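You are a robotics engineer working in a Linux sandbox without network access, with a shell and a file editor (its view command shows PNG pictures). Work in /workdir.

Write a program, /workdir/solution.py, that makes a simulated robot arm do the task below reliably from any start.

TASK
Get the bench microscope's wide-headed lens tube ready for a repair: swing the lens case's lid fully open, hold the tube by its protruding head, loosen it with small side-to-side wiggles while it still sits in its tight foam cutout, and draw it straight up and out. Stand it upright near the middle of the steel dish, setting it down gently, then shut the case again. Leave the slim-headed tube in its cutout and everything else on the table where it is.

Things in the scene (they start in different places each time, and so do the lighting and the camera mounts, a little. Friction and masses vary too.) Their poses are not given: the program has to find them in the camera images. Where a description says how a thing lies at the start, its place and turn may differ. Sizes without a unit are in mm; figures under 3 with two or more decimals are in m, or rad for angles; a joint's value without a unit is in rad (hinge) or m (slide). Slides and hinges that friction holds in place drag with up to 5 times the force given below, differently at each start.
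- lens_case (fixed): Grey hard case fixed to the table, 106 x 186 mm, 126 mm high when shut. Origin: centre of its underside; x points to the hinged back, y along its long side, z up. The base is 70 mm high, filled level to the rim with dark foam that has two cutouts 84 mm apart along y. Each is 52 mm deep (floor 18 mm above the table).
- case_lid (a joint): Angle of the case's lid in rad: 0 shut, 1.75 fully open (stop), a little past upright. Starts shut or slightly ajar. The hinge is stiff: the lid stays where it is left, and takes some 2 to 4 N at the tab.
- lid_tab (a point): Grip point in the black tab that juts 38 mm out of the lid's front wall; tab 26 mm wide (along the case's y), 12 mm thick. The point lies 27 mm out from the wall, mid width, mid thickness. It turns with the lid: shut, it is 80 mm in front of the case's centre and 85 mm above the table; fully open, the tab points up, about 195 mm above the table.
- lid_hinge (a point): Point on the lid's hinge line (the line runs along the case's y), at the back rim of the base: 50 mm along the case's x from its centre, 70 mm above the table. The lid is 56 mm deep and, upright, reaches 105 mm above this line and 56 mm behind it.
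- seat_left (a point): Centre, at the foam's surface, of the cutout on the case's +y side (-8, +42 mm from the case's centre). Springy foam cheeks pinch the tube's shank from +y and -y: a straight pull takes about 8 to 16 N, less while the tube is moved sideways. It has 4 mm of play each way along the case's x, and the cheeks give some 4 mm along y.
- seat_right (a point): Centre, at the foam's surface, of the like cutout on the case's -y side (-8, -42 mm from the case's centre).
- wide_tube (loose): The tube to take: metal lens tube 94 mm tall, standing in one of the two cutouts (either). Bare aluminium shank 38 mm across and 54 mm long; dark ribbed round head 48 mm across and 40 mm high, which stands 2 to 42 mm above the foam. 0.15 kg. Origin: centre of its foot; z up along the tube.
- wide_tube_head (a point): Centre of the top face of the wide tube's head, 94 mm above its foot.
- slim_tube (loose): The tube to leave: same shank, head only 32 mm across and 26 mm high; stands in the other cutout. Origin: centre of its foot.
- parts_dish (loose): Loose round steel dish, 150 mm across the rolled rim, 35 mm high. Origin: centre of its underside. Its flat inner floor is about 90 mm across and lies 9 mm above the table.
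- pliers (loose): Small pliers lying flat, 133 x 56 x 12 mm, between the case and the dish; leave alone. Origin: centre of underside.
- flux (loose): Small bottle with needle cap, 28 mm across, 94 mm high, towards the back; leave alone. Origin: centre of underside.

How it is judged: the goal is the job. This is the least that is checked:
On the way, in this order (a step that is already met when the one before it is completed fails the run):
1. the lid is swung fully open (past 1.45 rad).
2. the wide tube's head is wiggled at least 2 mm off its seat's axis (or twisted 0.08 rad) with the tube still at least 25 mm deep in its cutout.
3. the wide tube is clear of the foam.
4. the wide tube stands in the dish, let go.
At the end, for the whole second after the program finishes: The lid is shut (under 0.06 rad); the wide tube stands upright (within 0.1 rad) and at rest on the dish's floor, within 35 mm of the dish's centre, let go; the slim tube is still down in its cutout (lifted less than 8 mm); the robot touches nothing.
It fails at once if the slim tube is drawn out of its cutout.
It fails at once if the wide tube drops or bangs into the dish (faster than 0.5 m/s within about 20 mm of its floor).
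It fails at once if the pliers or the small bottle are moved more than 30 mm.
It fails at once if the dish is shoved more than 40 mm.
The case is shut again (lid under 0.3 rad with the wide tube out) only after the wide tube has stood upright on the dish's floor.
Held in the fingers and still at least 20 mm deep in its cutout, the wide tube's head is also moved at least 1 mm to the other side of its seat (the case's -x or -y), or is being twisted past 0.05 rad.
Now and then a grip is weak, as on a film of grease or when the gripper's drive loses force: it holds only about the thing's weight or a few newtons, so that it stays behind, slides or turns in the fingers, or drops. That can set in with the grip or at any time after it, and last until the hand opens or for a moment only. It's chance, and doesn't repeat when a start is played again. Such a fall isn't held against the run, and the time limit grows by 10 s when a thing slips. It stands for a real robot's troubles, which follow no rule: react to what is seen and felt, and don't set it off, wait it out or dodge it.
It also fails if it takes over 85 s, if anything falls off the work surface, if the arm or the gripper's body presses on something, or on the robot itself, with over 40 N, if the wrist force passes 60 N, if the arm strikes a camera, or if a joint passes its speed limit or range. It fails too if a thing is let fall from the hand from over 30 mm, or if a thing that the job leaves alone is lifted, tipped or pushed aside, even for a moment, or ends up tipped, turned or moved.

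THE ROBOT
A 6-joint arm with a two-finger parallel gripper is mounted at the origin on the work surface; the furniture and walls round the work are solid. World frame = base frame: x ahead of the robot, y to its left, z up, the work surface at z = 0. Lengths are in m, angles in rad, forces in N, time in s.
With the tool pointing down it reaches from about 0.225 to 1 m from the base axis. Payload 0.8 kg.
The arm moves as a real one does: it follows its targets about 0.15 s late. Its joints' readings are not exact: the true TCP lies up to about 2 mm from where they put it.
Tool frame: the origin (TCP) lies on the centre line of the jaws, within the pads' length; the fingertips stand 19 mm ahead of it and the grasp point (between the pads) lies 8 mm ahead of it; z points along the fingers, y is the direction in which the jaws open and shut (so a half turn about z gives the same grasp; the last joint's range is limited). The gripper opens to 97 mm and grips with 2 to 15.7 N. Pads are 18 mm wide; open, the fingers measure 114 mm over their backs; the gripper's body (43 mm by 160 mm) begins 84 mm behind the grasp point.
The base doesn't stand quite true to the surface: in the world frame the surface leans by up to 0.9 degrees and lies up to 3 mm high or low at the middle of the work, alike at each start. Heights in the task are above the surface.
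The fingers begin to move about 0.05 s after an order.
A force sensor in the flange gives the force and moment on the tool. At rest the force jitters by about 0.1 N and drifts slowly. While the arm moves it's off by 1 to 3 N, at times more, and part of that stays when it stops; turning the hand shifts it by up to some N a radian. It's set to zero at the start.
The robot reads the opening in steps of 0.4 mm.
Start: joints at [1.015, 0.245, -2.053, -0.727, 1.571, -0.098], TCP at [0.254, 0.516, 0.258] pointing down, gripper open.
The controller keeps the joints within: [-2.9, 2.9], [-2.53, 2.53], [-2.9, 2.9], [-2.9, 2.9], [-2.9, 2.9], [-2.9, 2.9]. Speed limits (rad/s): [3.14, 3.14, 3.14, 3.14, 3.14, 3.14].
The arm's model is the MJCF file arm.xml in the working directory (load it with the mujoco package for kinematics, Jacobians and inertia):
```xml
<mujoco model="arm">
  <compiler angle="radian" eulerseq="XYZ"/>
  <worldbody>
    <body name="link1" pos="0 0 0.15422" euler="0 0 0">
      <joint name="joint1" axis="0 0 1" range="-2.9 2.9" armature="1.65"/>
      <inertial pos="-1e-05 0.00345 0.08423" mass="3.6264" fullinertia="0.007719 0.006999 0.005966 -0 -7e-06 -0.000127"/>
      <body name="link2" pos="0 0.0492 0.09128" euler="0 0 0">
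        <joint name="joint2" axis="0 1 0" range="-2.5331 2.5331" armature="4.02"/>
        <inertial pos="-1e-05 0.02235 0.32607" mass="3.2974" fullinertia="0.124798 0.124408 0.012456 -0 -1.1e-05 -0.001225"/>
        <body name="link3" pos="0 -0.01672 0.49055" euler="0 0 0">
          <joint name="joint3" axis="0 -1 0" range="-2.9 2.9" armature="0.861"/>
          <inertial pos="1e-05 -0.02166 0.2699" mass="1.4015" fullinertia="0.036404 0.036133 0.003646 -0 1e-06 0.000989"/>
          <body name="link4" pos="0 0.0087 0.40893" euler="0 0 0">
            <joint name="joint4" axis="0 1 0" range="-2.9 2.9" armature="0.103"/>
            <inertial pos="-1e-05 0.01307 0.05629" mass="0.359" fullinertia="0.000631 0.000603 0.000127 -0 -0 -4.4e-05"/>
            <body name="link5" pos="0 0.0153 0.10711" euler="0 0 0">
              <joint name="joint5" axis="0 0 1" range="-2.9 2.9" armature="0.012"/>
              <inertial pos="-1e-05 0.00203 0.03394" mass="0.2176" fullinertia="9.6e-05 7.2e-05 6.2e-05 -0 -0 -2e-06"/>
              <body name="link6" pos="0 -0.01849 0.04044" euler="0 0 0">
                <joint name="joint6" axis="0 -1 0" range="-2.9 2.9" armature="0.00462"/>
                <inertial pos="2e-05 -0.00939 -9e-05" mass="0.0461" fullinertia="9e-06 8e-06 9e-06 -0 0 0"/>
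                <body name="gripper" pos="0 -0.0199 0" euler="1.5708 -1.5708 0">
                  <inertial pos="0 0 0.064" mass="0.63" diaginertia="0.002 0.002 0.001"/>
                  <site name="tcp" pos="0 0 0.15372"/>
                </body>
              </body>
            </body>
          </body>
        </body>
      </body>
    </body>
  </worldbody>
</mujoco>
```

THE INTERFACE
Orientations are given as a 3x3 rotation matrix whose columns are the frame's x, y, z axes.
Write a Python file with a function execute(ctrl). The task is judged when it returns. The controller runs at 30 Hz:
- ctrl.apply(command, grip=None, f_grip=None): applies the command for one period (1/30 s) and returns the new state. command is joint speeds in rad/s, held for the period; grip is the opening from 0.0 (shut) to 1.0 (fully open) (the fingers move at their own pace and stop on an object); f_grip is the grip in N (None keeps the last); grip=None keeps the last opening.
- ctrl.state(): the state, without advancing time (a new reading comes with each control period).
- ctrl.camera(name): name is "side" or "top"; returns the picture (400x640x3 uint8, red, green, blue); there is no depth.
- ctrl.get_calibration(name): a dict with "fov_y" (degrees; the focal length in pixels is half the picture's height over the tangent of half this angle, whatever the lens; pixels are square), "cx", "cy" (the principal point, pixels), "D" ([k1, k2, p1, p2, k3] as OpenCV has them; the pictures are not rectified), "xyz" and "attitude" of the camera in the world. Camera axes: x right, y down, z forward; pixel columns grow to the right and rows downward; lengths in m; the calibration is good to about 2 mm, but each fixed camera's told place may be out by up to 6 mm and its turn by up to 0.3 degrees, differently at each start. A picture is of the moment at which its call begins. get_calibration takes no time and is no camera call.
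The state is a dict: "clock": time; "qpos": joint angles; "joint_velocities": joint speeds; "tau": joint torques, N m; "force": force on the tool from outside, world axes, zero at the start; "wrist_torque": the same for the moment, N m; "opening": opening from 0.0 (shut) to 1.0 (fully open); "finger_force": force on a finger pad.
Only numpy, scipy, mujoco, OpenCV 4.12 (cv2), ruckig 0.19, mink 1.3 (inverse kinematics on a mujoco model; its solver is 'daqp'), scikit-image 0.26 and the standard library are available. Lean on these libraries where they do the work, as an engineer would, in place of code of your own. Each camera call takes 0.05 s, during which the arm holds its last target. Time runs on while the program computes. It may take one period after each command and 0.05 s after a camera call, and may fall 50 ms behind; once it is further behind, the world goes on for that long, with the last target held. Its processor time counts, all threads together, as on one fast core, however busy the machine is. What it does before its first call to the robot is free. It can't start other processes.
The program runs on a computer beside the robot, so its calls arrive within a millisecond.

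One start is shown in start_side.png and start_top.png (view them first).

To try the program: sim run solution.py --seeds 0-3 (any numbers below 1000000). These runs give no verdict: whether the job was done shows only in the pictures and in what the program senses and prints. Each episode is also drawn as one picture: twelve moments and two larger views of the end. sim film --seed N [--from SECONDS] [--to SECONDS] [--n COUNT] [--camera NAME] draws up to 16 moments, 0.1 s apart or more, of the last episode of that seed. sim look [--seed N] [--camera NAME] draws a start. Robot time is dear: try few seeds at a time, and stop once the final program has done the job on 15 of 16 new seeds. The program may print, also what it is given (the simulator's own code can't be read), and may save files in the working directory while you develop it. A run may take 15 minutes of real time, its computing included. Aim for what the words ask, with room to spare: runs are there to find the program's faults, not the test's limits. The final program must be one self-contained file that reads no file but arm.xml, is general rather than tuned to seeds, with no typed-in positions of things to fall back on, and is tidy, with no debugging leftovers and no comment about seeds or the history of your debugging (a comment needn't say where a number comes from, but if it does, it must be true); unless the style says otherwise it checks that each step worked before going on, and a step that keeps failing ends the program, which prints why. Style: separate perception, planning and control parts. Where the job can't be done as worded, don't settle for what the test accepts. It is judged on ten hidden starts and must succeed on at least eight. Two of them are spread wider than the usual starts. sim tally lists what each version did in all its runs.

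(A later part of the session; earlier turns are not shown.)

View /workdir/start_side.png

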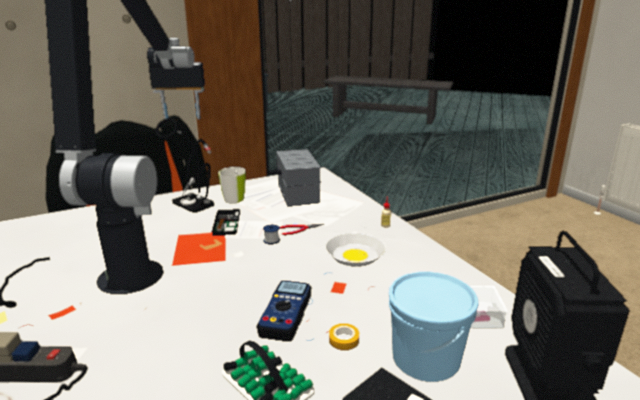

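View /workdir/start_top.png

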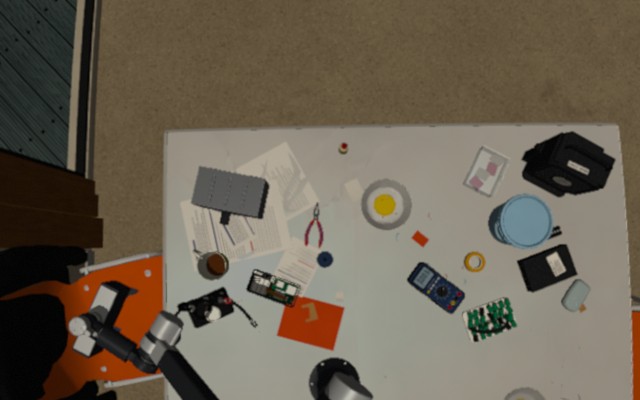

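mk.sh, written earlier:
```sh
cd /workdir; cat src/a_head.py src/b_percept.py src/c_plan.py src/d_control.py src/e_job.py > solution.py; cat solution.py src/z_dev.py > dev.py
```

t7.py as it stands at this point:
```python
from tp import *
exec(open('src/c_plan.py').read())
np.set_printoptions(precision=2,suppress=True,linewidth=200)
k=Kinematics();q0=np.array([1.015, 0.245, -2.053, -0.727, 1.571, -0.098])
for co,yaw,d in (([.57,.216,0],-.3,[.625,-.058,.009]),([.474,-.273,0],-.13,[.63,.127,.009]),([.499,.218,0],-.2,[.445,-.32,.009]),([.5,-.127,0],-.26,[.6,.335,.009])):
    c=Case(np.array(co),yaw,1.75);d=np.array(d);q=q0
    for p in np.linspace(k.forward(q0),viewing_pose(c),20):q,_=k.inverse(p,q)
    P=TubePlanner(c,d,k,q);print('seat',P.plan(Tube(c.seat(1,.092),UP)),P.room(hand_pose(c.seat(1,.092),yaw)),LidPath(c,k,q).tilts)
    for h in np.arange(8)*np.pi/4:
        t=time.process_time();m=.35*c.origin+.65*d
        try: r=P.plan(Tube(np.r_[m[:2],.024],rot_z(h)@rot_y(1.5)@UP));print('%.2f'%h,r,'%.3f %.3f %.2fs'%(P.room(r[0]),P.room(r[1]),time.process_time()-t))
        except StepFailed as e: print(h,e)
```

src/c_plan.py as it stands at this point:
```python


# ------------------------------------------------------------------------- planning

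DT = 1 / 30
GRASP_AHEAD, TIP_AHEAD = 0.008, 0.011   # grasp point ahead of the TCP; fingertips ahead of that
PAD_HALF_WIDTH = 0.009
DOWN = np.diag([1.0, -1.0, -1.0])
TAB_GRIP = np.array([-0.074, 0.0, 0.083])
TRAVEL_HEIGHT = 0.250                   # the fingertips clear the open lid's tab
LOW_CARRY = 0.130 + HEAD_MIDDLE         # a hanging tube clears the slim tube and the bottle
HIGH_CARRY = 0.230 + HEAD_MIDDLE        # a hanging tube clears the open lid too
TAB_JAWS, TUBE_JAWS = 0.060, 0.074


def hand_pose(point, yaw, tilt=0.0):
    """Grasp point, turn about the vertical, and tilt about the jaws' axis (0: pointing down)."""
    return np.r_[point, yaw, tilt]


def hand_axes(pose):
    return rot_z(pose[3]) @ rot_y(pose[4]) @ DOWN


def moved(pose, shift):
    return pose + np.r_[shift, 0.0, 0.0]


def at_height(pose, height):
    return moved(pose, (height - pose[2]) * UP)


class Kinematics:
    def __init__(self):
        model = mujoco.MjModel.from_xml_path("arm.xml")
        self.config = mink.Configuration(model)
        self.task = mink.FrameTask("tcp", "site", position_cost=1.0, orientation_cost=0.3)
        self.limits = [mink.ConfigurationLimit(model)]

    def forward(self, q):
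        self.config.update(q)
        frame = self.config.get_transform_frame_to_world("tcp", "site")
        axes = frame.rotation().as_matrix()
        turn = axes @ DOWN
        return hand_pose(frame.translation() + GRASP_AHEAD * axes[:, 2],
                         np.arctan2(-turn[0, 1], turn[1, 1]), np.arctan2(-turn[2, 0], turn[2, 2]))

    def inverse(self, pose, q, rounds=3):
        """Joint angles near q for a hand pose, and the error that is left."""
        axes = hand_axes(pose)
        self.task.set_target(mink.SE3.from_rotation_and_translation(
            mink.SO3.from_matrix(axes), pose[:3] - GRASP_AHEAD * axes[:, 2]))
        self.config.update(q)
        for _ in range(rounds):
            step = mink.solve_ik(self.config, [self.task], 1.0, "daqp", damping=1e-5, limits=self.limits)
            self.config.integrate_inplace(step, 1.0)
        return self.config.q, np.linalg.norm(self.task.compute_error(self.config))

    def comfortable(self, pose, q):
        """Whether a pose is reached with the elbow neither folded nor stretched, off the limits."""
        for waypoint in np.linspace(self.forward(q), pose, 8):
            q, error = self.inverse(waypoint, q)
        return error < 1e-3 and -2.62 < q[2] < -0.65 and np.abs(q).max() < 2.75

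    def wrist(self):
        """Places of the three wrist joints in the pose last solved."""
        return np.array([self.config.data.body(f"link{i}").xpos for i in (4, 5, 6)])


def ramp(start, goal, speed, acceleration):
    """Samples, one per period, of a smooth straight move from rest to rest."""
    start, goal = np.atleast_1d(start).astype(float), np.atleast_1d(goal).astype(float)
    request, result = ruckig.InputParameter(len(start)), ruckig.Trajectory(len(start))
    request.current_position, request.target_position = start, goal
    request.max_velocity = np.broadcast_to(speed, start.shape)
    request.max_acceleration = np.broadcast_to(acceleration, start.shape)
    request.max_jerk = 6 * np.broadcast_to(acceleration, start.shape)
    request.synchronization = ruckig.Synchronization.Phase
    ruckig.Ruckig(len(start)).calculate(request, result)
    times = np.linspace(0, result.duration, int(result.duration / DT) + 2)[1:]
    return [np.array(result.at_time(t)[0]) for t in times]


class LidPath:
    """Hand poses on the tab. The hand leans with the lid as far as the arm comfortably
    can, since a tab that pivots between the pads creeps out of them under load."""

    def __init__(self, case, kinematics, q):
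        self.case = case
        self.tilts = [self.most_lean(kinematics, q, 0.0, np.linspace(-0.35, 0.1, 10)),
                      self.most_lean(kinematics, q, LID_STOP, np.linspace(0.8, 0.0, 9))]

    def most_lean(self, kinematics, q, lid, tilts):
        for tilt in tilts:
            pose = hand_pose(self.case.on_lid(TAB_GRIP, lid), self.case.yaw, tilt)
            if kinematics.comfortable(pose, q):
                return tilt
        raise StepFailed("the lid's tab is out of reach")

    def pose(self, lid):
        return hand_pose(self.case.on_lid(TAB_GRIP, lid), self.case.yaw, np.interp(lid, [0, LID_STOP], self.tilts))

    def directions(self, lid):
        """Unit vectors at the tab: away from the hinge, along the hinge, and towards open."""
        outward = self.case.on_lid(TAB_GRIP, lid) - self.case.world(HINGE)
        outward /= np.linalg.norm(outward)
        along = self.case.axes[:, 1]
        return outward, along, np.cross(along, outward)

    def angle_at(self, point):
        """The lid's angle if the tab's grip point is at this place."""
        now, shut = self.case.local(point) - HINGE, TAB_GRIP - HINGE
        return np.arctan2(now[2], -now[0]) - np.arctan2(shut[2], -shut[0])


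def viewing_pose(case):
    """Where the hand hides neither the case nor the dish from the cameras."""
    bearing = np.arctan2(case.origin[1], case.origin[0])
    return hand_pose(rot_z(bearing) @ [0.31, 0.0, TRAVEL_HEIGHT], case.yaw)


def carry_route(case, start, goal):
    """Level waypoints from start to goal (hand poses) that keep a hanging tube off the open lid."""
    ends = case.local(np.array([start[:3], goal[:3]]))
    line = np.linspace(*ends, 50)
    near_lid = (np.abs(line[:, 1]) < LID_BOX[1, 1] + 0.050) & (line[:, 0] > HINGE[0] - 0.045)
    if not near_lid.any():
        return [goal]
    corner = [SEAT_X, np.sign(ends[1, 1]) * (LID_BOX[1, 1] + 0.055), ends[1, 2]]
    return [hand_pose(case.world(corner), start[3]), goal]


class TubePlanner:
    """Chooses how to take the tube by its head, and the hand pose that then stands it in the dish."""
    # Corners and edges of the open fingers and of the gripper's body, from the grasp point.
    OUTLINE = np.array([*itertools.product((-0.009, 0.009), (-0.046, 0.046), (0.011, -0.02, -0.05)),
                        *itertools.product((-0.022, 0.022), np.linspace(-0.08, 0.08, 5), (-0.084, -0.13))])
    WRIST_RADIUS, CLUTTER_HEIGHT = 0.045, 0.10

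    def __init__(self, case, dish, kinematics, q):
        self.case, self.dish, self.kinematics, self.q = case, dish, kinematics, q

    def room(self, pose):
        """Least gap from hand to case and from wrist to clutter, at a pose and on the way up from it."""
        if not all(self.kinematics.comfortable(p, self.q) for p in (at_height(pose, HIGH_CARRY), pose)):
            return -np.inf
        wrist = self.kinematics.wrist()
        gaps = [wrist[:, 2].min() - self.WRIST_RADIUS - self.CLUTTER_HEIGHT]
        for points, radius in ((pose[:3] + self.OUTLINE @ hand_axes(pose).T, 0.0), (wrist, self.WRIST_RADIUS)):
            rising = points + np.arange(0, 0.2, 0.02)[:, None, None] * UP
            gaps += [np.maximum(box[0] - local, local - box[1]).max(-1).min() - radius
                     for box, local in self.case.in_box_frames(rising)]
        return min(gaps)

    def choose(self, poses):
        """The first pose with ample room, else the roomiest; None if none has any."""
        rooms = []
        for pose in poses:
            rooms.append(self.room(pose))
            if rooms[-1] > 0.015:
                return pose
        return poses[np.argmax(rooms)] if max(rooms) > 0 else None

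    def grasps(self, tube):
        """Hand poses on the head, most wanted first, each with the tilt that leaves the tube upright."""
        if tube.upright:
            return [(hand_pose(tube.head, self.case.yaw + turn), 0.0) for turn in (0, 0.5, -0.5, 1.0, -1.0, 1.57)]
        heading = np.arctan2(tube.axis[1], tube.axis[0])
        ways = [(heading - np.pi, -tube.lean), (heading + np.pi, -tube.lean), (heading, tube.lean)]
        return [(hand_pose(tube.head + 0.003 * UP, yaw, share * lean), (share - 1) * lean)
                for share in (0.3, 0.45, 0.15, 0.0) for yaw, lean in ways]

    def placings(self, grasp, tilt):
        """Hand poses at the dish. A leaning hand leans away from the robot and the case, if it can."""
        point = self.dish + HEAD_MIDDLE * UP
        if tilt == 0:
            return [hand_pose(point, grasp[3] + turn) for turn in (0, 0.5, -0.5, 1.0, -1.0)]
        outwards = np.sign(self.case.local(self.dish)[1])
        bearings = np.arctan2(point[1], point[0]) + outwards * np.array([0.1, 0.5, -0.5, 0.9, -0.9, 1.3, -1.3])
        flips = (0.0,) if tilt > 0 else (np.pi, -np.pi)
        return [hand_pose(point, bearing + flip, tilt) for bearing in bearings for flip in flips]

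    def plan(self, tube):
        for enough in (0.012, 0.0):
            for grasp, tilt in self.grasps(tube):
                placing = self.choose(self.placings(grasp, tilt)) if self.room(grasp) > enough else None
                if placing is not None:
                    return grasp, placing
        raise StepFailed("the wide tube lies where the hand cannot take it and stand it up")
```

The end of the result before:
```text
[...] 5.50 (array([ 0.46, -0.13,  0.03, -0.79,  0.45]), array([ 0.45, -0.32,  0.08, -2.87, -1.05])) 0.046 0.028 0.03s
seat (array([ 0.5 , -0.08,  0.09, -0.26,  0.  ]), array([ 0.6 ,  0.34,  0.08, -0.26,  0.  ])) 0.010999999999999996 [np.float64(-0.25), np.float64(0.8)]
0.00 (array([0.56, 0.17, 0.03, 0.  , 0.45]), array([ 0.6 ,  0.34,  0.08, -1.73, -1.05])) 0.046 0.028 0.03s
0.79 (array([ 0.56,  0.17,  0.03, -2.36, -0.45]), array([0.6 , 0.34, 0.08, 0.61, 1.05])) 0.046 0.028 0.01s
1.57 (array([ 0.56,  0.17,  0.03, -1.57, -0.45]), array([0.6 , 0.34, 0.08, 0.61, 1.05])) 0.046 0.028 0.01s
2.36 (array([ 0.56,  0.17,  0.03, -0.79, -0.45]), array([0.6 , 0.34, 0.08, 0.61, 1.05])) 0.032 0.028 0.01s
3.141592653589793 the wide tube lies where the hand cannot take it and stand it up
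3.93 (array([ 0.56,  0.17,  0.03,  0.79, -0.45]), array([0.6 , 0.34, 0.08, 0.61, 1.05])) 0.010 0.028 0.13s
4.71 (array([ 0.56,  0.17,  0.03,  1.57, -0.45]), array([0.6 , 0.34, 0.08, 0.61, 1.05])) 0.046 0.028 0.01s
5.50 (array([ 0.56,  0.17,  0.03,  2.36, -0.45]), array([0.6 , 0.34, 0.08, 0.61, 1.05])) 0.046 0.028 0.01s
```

```bash
cd /workdir; python - <<'E'
s=open('src/c_plan.py').read()
i=s.index("    def choose(self"); j=s.index("    def grasps")
s=s[:i]+'''    def roomiest(self, poses):
        """The first pose with ample room, else the one with most; and that room."""
        best = (poses[0], -np.inf)
        for pose in poses:
            best = max(best, (pose, min(self.room(pose), self.AMPLE)), key=lambda choice: choice[1])
            if best[1] == self.AMPLE:
                break
        return best

'''+s[j:]
s=s.replace("WRIST_RADIUS, CLUTTER_HEIGHT = 0.045, 0.10","WRIST_RADIUS, CLUTTER_HEIGHT, AMPLE = 0.045, 0.075, 0.025")
s=s.replace('''            return [(hand_pose(tube.head, self.case.yaw + turn), 0.0) for turn in (0, 0.5, -0.5, 1.0, -1.0, 1.57)]
''','''            turns = (0,) if self.case.depth_in_foam(tube) else (0, 0.5, -0.5, 1.0, -1.0, 1.57)
            return [(hand_pose(tube.head, self.case.yaw + turn), 0.0) for turn in turns]
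''')
i=s.index("    def plan(self")
s=s[:i]+'''    def plan(self, tube):
        best, most_room = None, 0.0
        for grasp, tilt in self.grasps(tube):
            room = min(self.room(grasp), self.AMPLE)
            if room > most_room:
                placing, room_at_dish = self.roomiest(self.placings(grasp, tilt))
                if min(room, room_at_dish) > most_room:
                    best, most_room = (grasp, placing), min(room, room_at_dish)
        if best is None:
            raise StepFailed("the wide tube lies where the hand cannot take it and stand it up")
        return best
'''
open('src/c_plan.py','w').write(s)
E
sh mk.sh; python t7.py | cut -c1-150 | grep -E "seat|cannot|^3.14"; sim run dev.py --seeds 8-11
```

```text
seat (array([ 0.57,  0.26,  0.09, -0.3 ,  0.  ]), array([ 0.62, -0.06,  0.08, -0.3 ,  0.  ])) 0.010999999999999996 [np.float64(-0.35), np.float64(0.8)
0.0 the wide tube lies where the hand cannot take it and stand it up
0.7853981633974483 the wide tube lies where the hand cannot take it and stand it up
1.5707963267948966 the wide tube lies where the hand cannot take it and stand it up
2.356194490192345 the wide tube lies where the hand cannot take it and stand it up
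3.14 (array([ 0.61,  0.04,  0.03,  0.  , -0.45]), array([ 0.62, -0.06,  0.08, -0.19,  1.05])) 0.010 0.053 0.04s
seat (array([ 0.47, -0.23,  0.09, -0.13,  0.  ]), array([ 0.63,  0.13,  0.08, -0.13,  0.  ])) 0.010999999999999996 [np.float64(-0.35), np.float64(0.8)
3.14 (array([ 0.58, -0.01,  0.03,  0.  , -0.45]), array([0.63, 0.13, 0.08, 0.3 , 1.05])) 0.024 0.053 0.08s
seat (array([ 0.5 ,  0.26,  0.09, -0.2 ,  0.  ]), array([ 0.45, -0.32,  0.08, -0.2 ,  0.  ])) 0.010999999999999996 [np.float64(-0.35), np.float64(0.8)
3.14 (array([ 0.46, -0.13,  0.03,  0.  , -0.45]), array([ 0.45, -0.32,  0.08, -0.72,  1.05])) 0.029 0.053 0.04s
seat (array([ 0.5 , -0.08,  0.09, -0.26,  0.  ]), array([ 0.6 ,  0.34,  0.08, -0.26,  0.  ])) 0.010999999999999996 [np.float64(-0.25), np.float64(0.8)
3.14 (array([ 0.56,  0.17,  0.03,  0.  , -0.45]), array([0.6 , 0.34, 0.08, 0.61, 1.05])) 0.024 0.053 0.07s
seed 8: ran (46.37 s, 1.67 s of it while the program computed)
  peaks (forces smoothed over 0.04 s; joint_speed as a share of its limit): {'wrist_N': 16.27, 'joint_speed': 0.63}
  printed:
    Case(origin=array([0.5345, 0.18  , 0.0001]), yaw=np.float64(0.1660410983689433), lid=np.float64(0.058516786366711274)) [ 0.5325 -0.2125  0.009 ]
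    correct [-0.0004 -0.      0.    ]
    correct [-0.      0.0009  0.    ]
    drag 4.203218479687711 3.948707216528882 5.438909733083147 [ 0.0002  0.     -0.003 ]
    stop 1.7563333333333333 1.750575331449687
     14.9 s  the lid is seen at 1.75 rad
    heads 78 153 [-0.0066  0.0439  0.112 ]
    plan [0.5202 0.223  0.0921 0.166  0.    ] [ 0.5319 -0.2117  0.083   0.166   0.    ]
      stroke 3.1 9.5  stroke 3.8 6.9  stroke 3.1 8.3  stroke 3.8 8.0  stroke 5.8 6.1  stroke 4.3 5.9
    free at (np.float64(-0.001987843557137159), np.float64(-10.995954974415984))
    contact [ 0.0008 -0.0004 -0.0019  0.0003 -0.0026]
    tube merit 1.4250757777517213 Tube(head=array([ 0.5326, -0.211 ,  0.0791]), axis=array([ 0.0026, -0.0772,  0.997 ])) 0.07728368730803763
     33.9 s  the tube is seen upright, 1 mm from the dish's centre
    drag 2.9762750577691097 3.948707216528882 4.876257606860398 [-0.0013 -0.0001  0.0015]
    stop -0.027999999999999997 0.012841279218048327
     44.9 s  the lid is seen at 0.00 rad
     44.9 s  done
    saved run 5
seed 9: ran (47.23 s, 2.29 s of it while the program computed)
  peaks (forces smoothed over 0.04 s; joint_speed as a share of its limit): {'wrist_N': 31.25, 'joint_speed': 0.51}
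  printed:
    Case(origin=array([ 0.4487, -0.2581, -0.0029]), yaw=np.float64(0.16283213163315333), lid=np.float64(0.20027935510642902)) [0.65   0.0925 0.009 ]
    correct [-0.0024 -0.      0.    ]
    correct [ 0.     -0.0076  0.    ]
    drag 6.5011182283820865 6.089292575761144 7.848741128799456 [ 0.0012 -0.0016 -0.0045]
    stop 1.7606666666666666 1.74797489343434
     15.7 s  the lid is seen at 1.75 rad
    heads 74 152 [-0.0067 -0.0432  0.112 ]
    plan [ 0.4479 -0.3096  0.0891  0.1628  0.    ] [0.6488 0.0847 0.083  0.1628 0.    ]
      stroke 2.9 5.8  stroke 3.1 17.0  stroke 3.3 6.1  stroke 2.8 12.2  stroke 3.5 8.8  stroke 4.1 6.5
    free at (np.float64(-0.001451063575416689), np.float64(-5.199328864766603))
    contact [ 0.0011  0.0004 -0.0008  0.0003 -0.0043]
    tube merit 1.1396442369829853 Tube(head=array([0.6408, 0.0813, 0.0784]), axis=array([0.3811, 0.0318, 0.924 ])) 0.3923974286282838
     34.3 s  the tube is seen upright, 2 mm from the dish's centre
    drag 5.17643321032361 6.089292575761144 7.131912379413466 [-0.0017  0.0012  0.0024]
    stop -0.015 0.007730566349534576
     45.7 s  the lid is seen at 0.01 rad
     45.7 s  done
    saved run 6
seed 10: ran (62.6 s, 2.77 s of it while the program computed)
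  peaks (forces smoothed over 0.04 s; joint_speed as a share of its limit): {'wrist_N': 16.12, 'joint_speed': 0.54}
  printed:
    Case(origin=array([0.499 , 0.2186, 0.001 ]), yaw=np.float64(-0.2154983954945639), lid=np.float64(0.19566019544126143)) [ 0.4475 -0.3175  0.009 ]
    correct [0.0017 0.     0.    ]
    correct [-0.     -0.0058  0.    ]
    drag 4.131855187236765 3.472288084125374 5.290721678653968 [ 0.0023  0.0028 -0.0078]
    stop 1.7216666666666667 1.7576959655702904
     14.6 s  the lid is seen at 1.75 rad
    heads 65 147 [-0.0071 -0.0412  0.112 ]
    plan [ 0.4837  0.1739  0.093  -0.2155  0.    ] [ 0.4479 -0.3235  0.083  -0.2155  0.    ]
      stroke 2.9 12.3  stroke 3.5 6.4  stroke 2.9 8.9  stroke 3.5 6.0  stroke 4.6 9.2  stroke 4.1 5.7
    free at (np.float64(-0.0007706570408791968), np.float64(-11.398965197991945))
    contact [ 0.0006 -0.0006  0.001  -0.0002 -0.0027]
    tube merit 1.3962601041909248 Tube(head=array([ 0.4618, -0.2977,  0.0397]), axis=array([0.3574, 0.8738, 0.3299])) 1.234592839393296
     33.4 s  the tube is seen lying, 41 mm from the dish's centre
    plan [ 0.4618 -0.2977  0.0427 -1.959  -0.3704] [ 0.4479 -0.3235  0.083  -0.7255  0.8642]
     38.8 s  the fingers closed to 0 mm, not 48 mm
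    tube merit 1.3749062532426557 Tube(head=array([ 0.4621, -0.2996,  0.0401]), axis=array([0.3516, 0.8666, 0.354 ])) 1.2089953032678846
     42.5 s  the tube is seen lying, 42 mm from the dish's centre
    plan [ 0.4621 -0.2996  0.0431 -1.9562 -0.3627] [ 0.4479 -0.3235  0.083  -0.7255  0.8463]
     47.9 s  the fingers closed to 0 mm, not 48 mm
    tube merit 1.3550859210367936 Tube(head=array([ 0.4633, -0.3015,  0.0388]), axis=array([0.3602, 0.8855, 0.2934])) 1.272968158174741
     51.7 s  the tube is seen lying, 45 mm from the dish's centre
    plan [ 0.4633 -0.3015  0.0418 -1.9571 -0.3819] [ 0.4479 -0.3235  0.083  -0.7255  0.8911]
     57.1 s  the fingers closed to 0 mm, not 48 mm
    tube merit 1.3537133109992094 Tube(head=array([ 0.4639, -0.3024,  0.0381]), axis=array([0.3285, 0.9058, 0.2674])) 1.3000592082272417
     60.8 s  the tube is seen lying, 47 mm from the dish's centre
    Stopped: the wide tube does not come to stand in the dish
    saved run 7
seed 11: ran (46.97 s, 1.7 s of it while the program computed)
  peaks (forces smoothed over 0.04 s; joint_speed as a share of its limit): {'wrist_N': 19.81, 'joint_speed': 0.58}
  printed:
    Case(origin=array([0.5802, 0.1103, 0.0014]), yaw=np.float64(-0.2815908310429459), lid=np.float64(0.11626462809793521)) [ 0.46   -0.2425  0.009 ]
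    correct [ 0.0059 -0.      0.    ]
    correct [-0.      0.0013  0.    ]
    drag 3.916850526917356 3.2758015973831442 5.847483898767386 [ 0.0016 -0.0007 -0.0044]
    stop 1.778 1.7915514864987185
     15.1 s  the lid is seen at 1.75 rad
    heads 67 147 [-0.0061 -0.0406  0.112 ]
    plan [ 0.5691  0.0726  0.0934 -0.2816  0.    ] [ 0.466  -0.2429  0.083  -0.2816  0.    ]
      stroke 3.4 9.1  stroke 3.3 6.4  stroke 3.0 8.0  stroke 3.6 6.6  stroke 5.2 6.4  stroke 4.1 5.5
    free at (np.float64(-0.0028973196810078983), np.float64(-12.288428616330531))
    contact [ 0.0006 -0.0005  0.0008  0.0002 -0.0023]
    tube merit 1.4460935376629411 Tube(head=array([ 0.4637, -0.2469,  0.0812]), axis=array([0.2178, 0.2749, 0.9365])) 0.3583599564314867
     33.5 s  the tube is seen upright, 2 mm from the dish's centre
    drag 4.111374552562387 3.7847969630604297 5.493482517440661 [-0.0032 -0.0016  0.0028]
    stop -0.027999999999999997 -0.012856514301579247
     45.5 s  the lid is seen at 0.03 rad
     45.5 s  done
    saved run 4
seed 8 drawn, picture: /workdir/pics/film_34_8.png
seed 9 drawn, picture: /workdir/pics/film_34_9.png
seed 10 drawn, picture: /workdir/pics/film_34_10.png
seed 11 drawn, picture: /workdir/pics/film_34_11.png
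4 run
```

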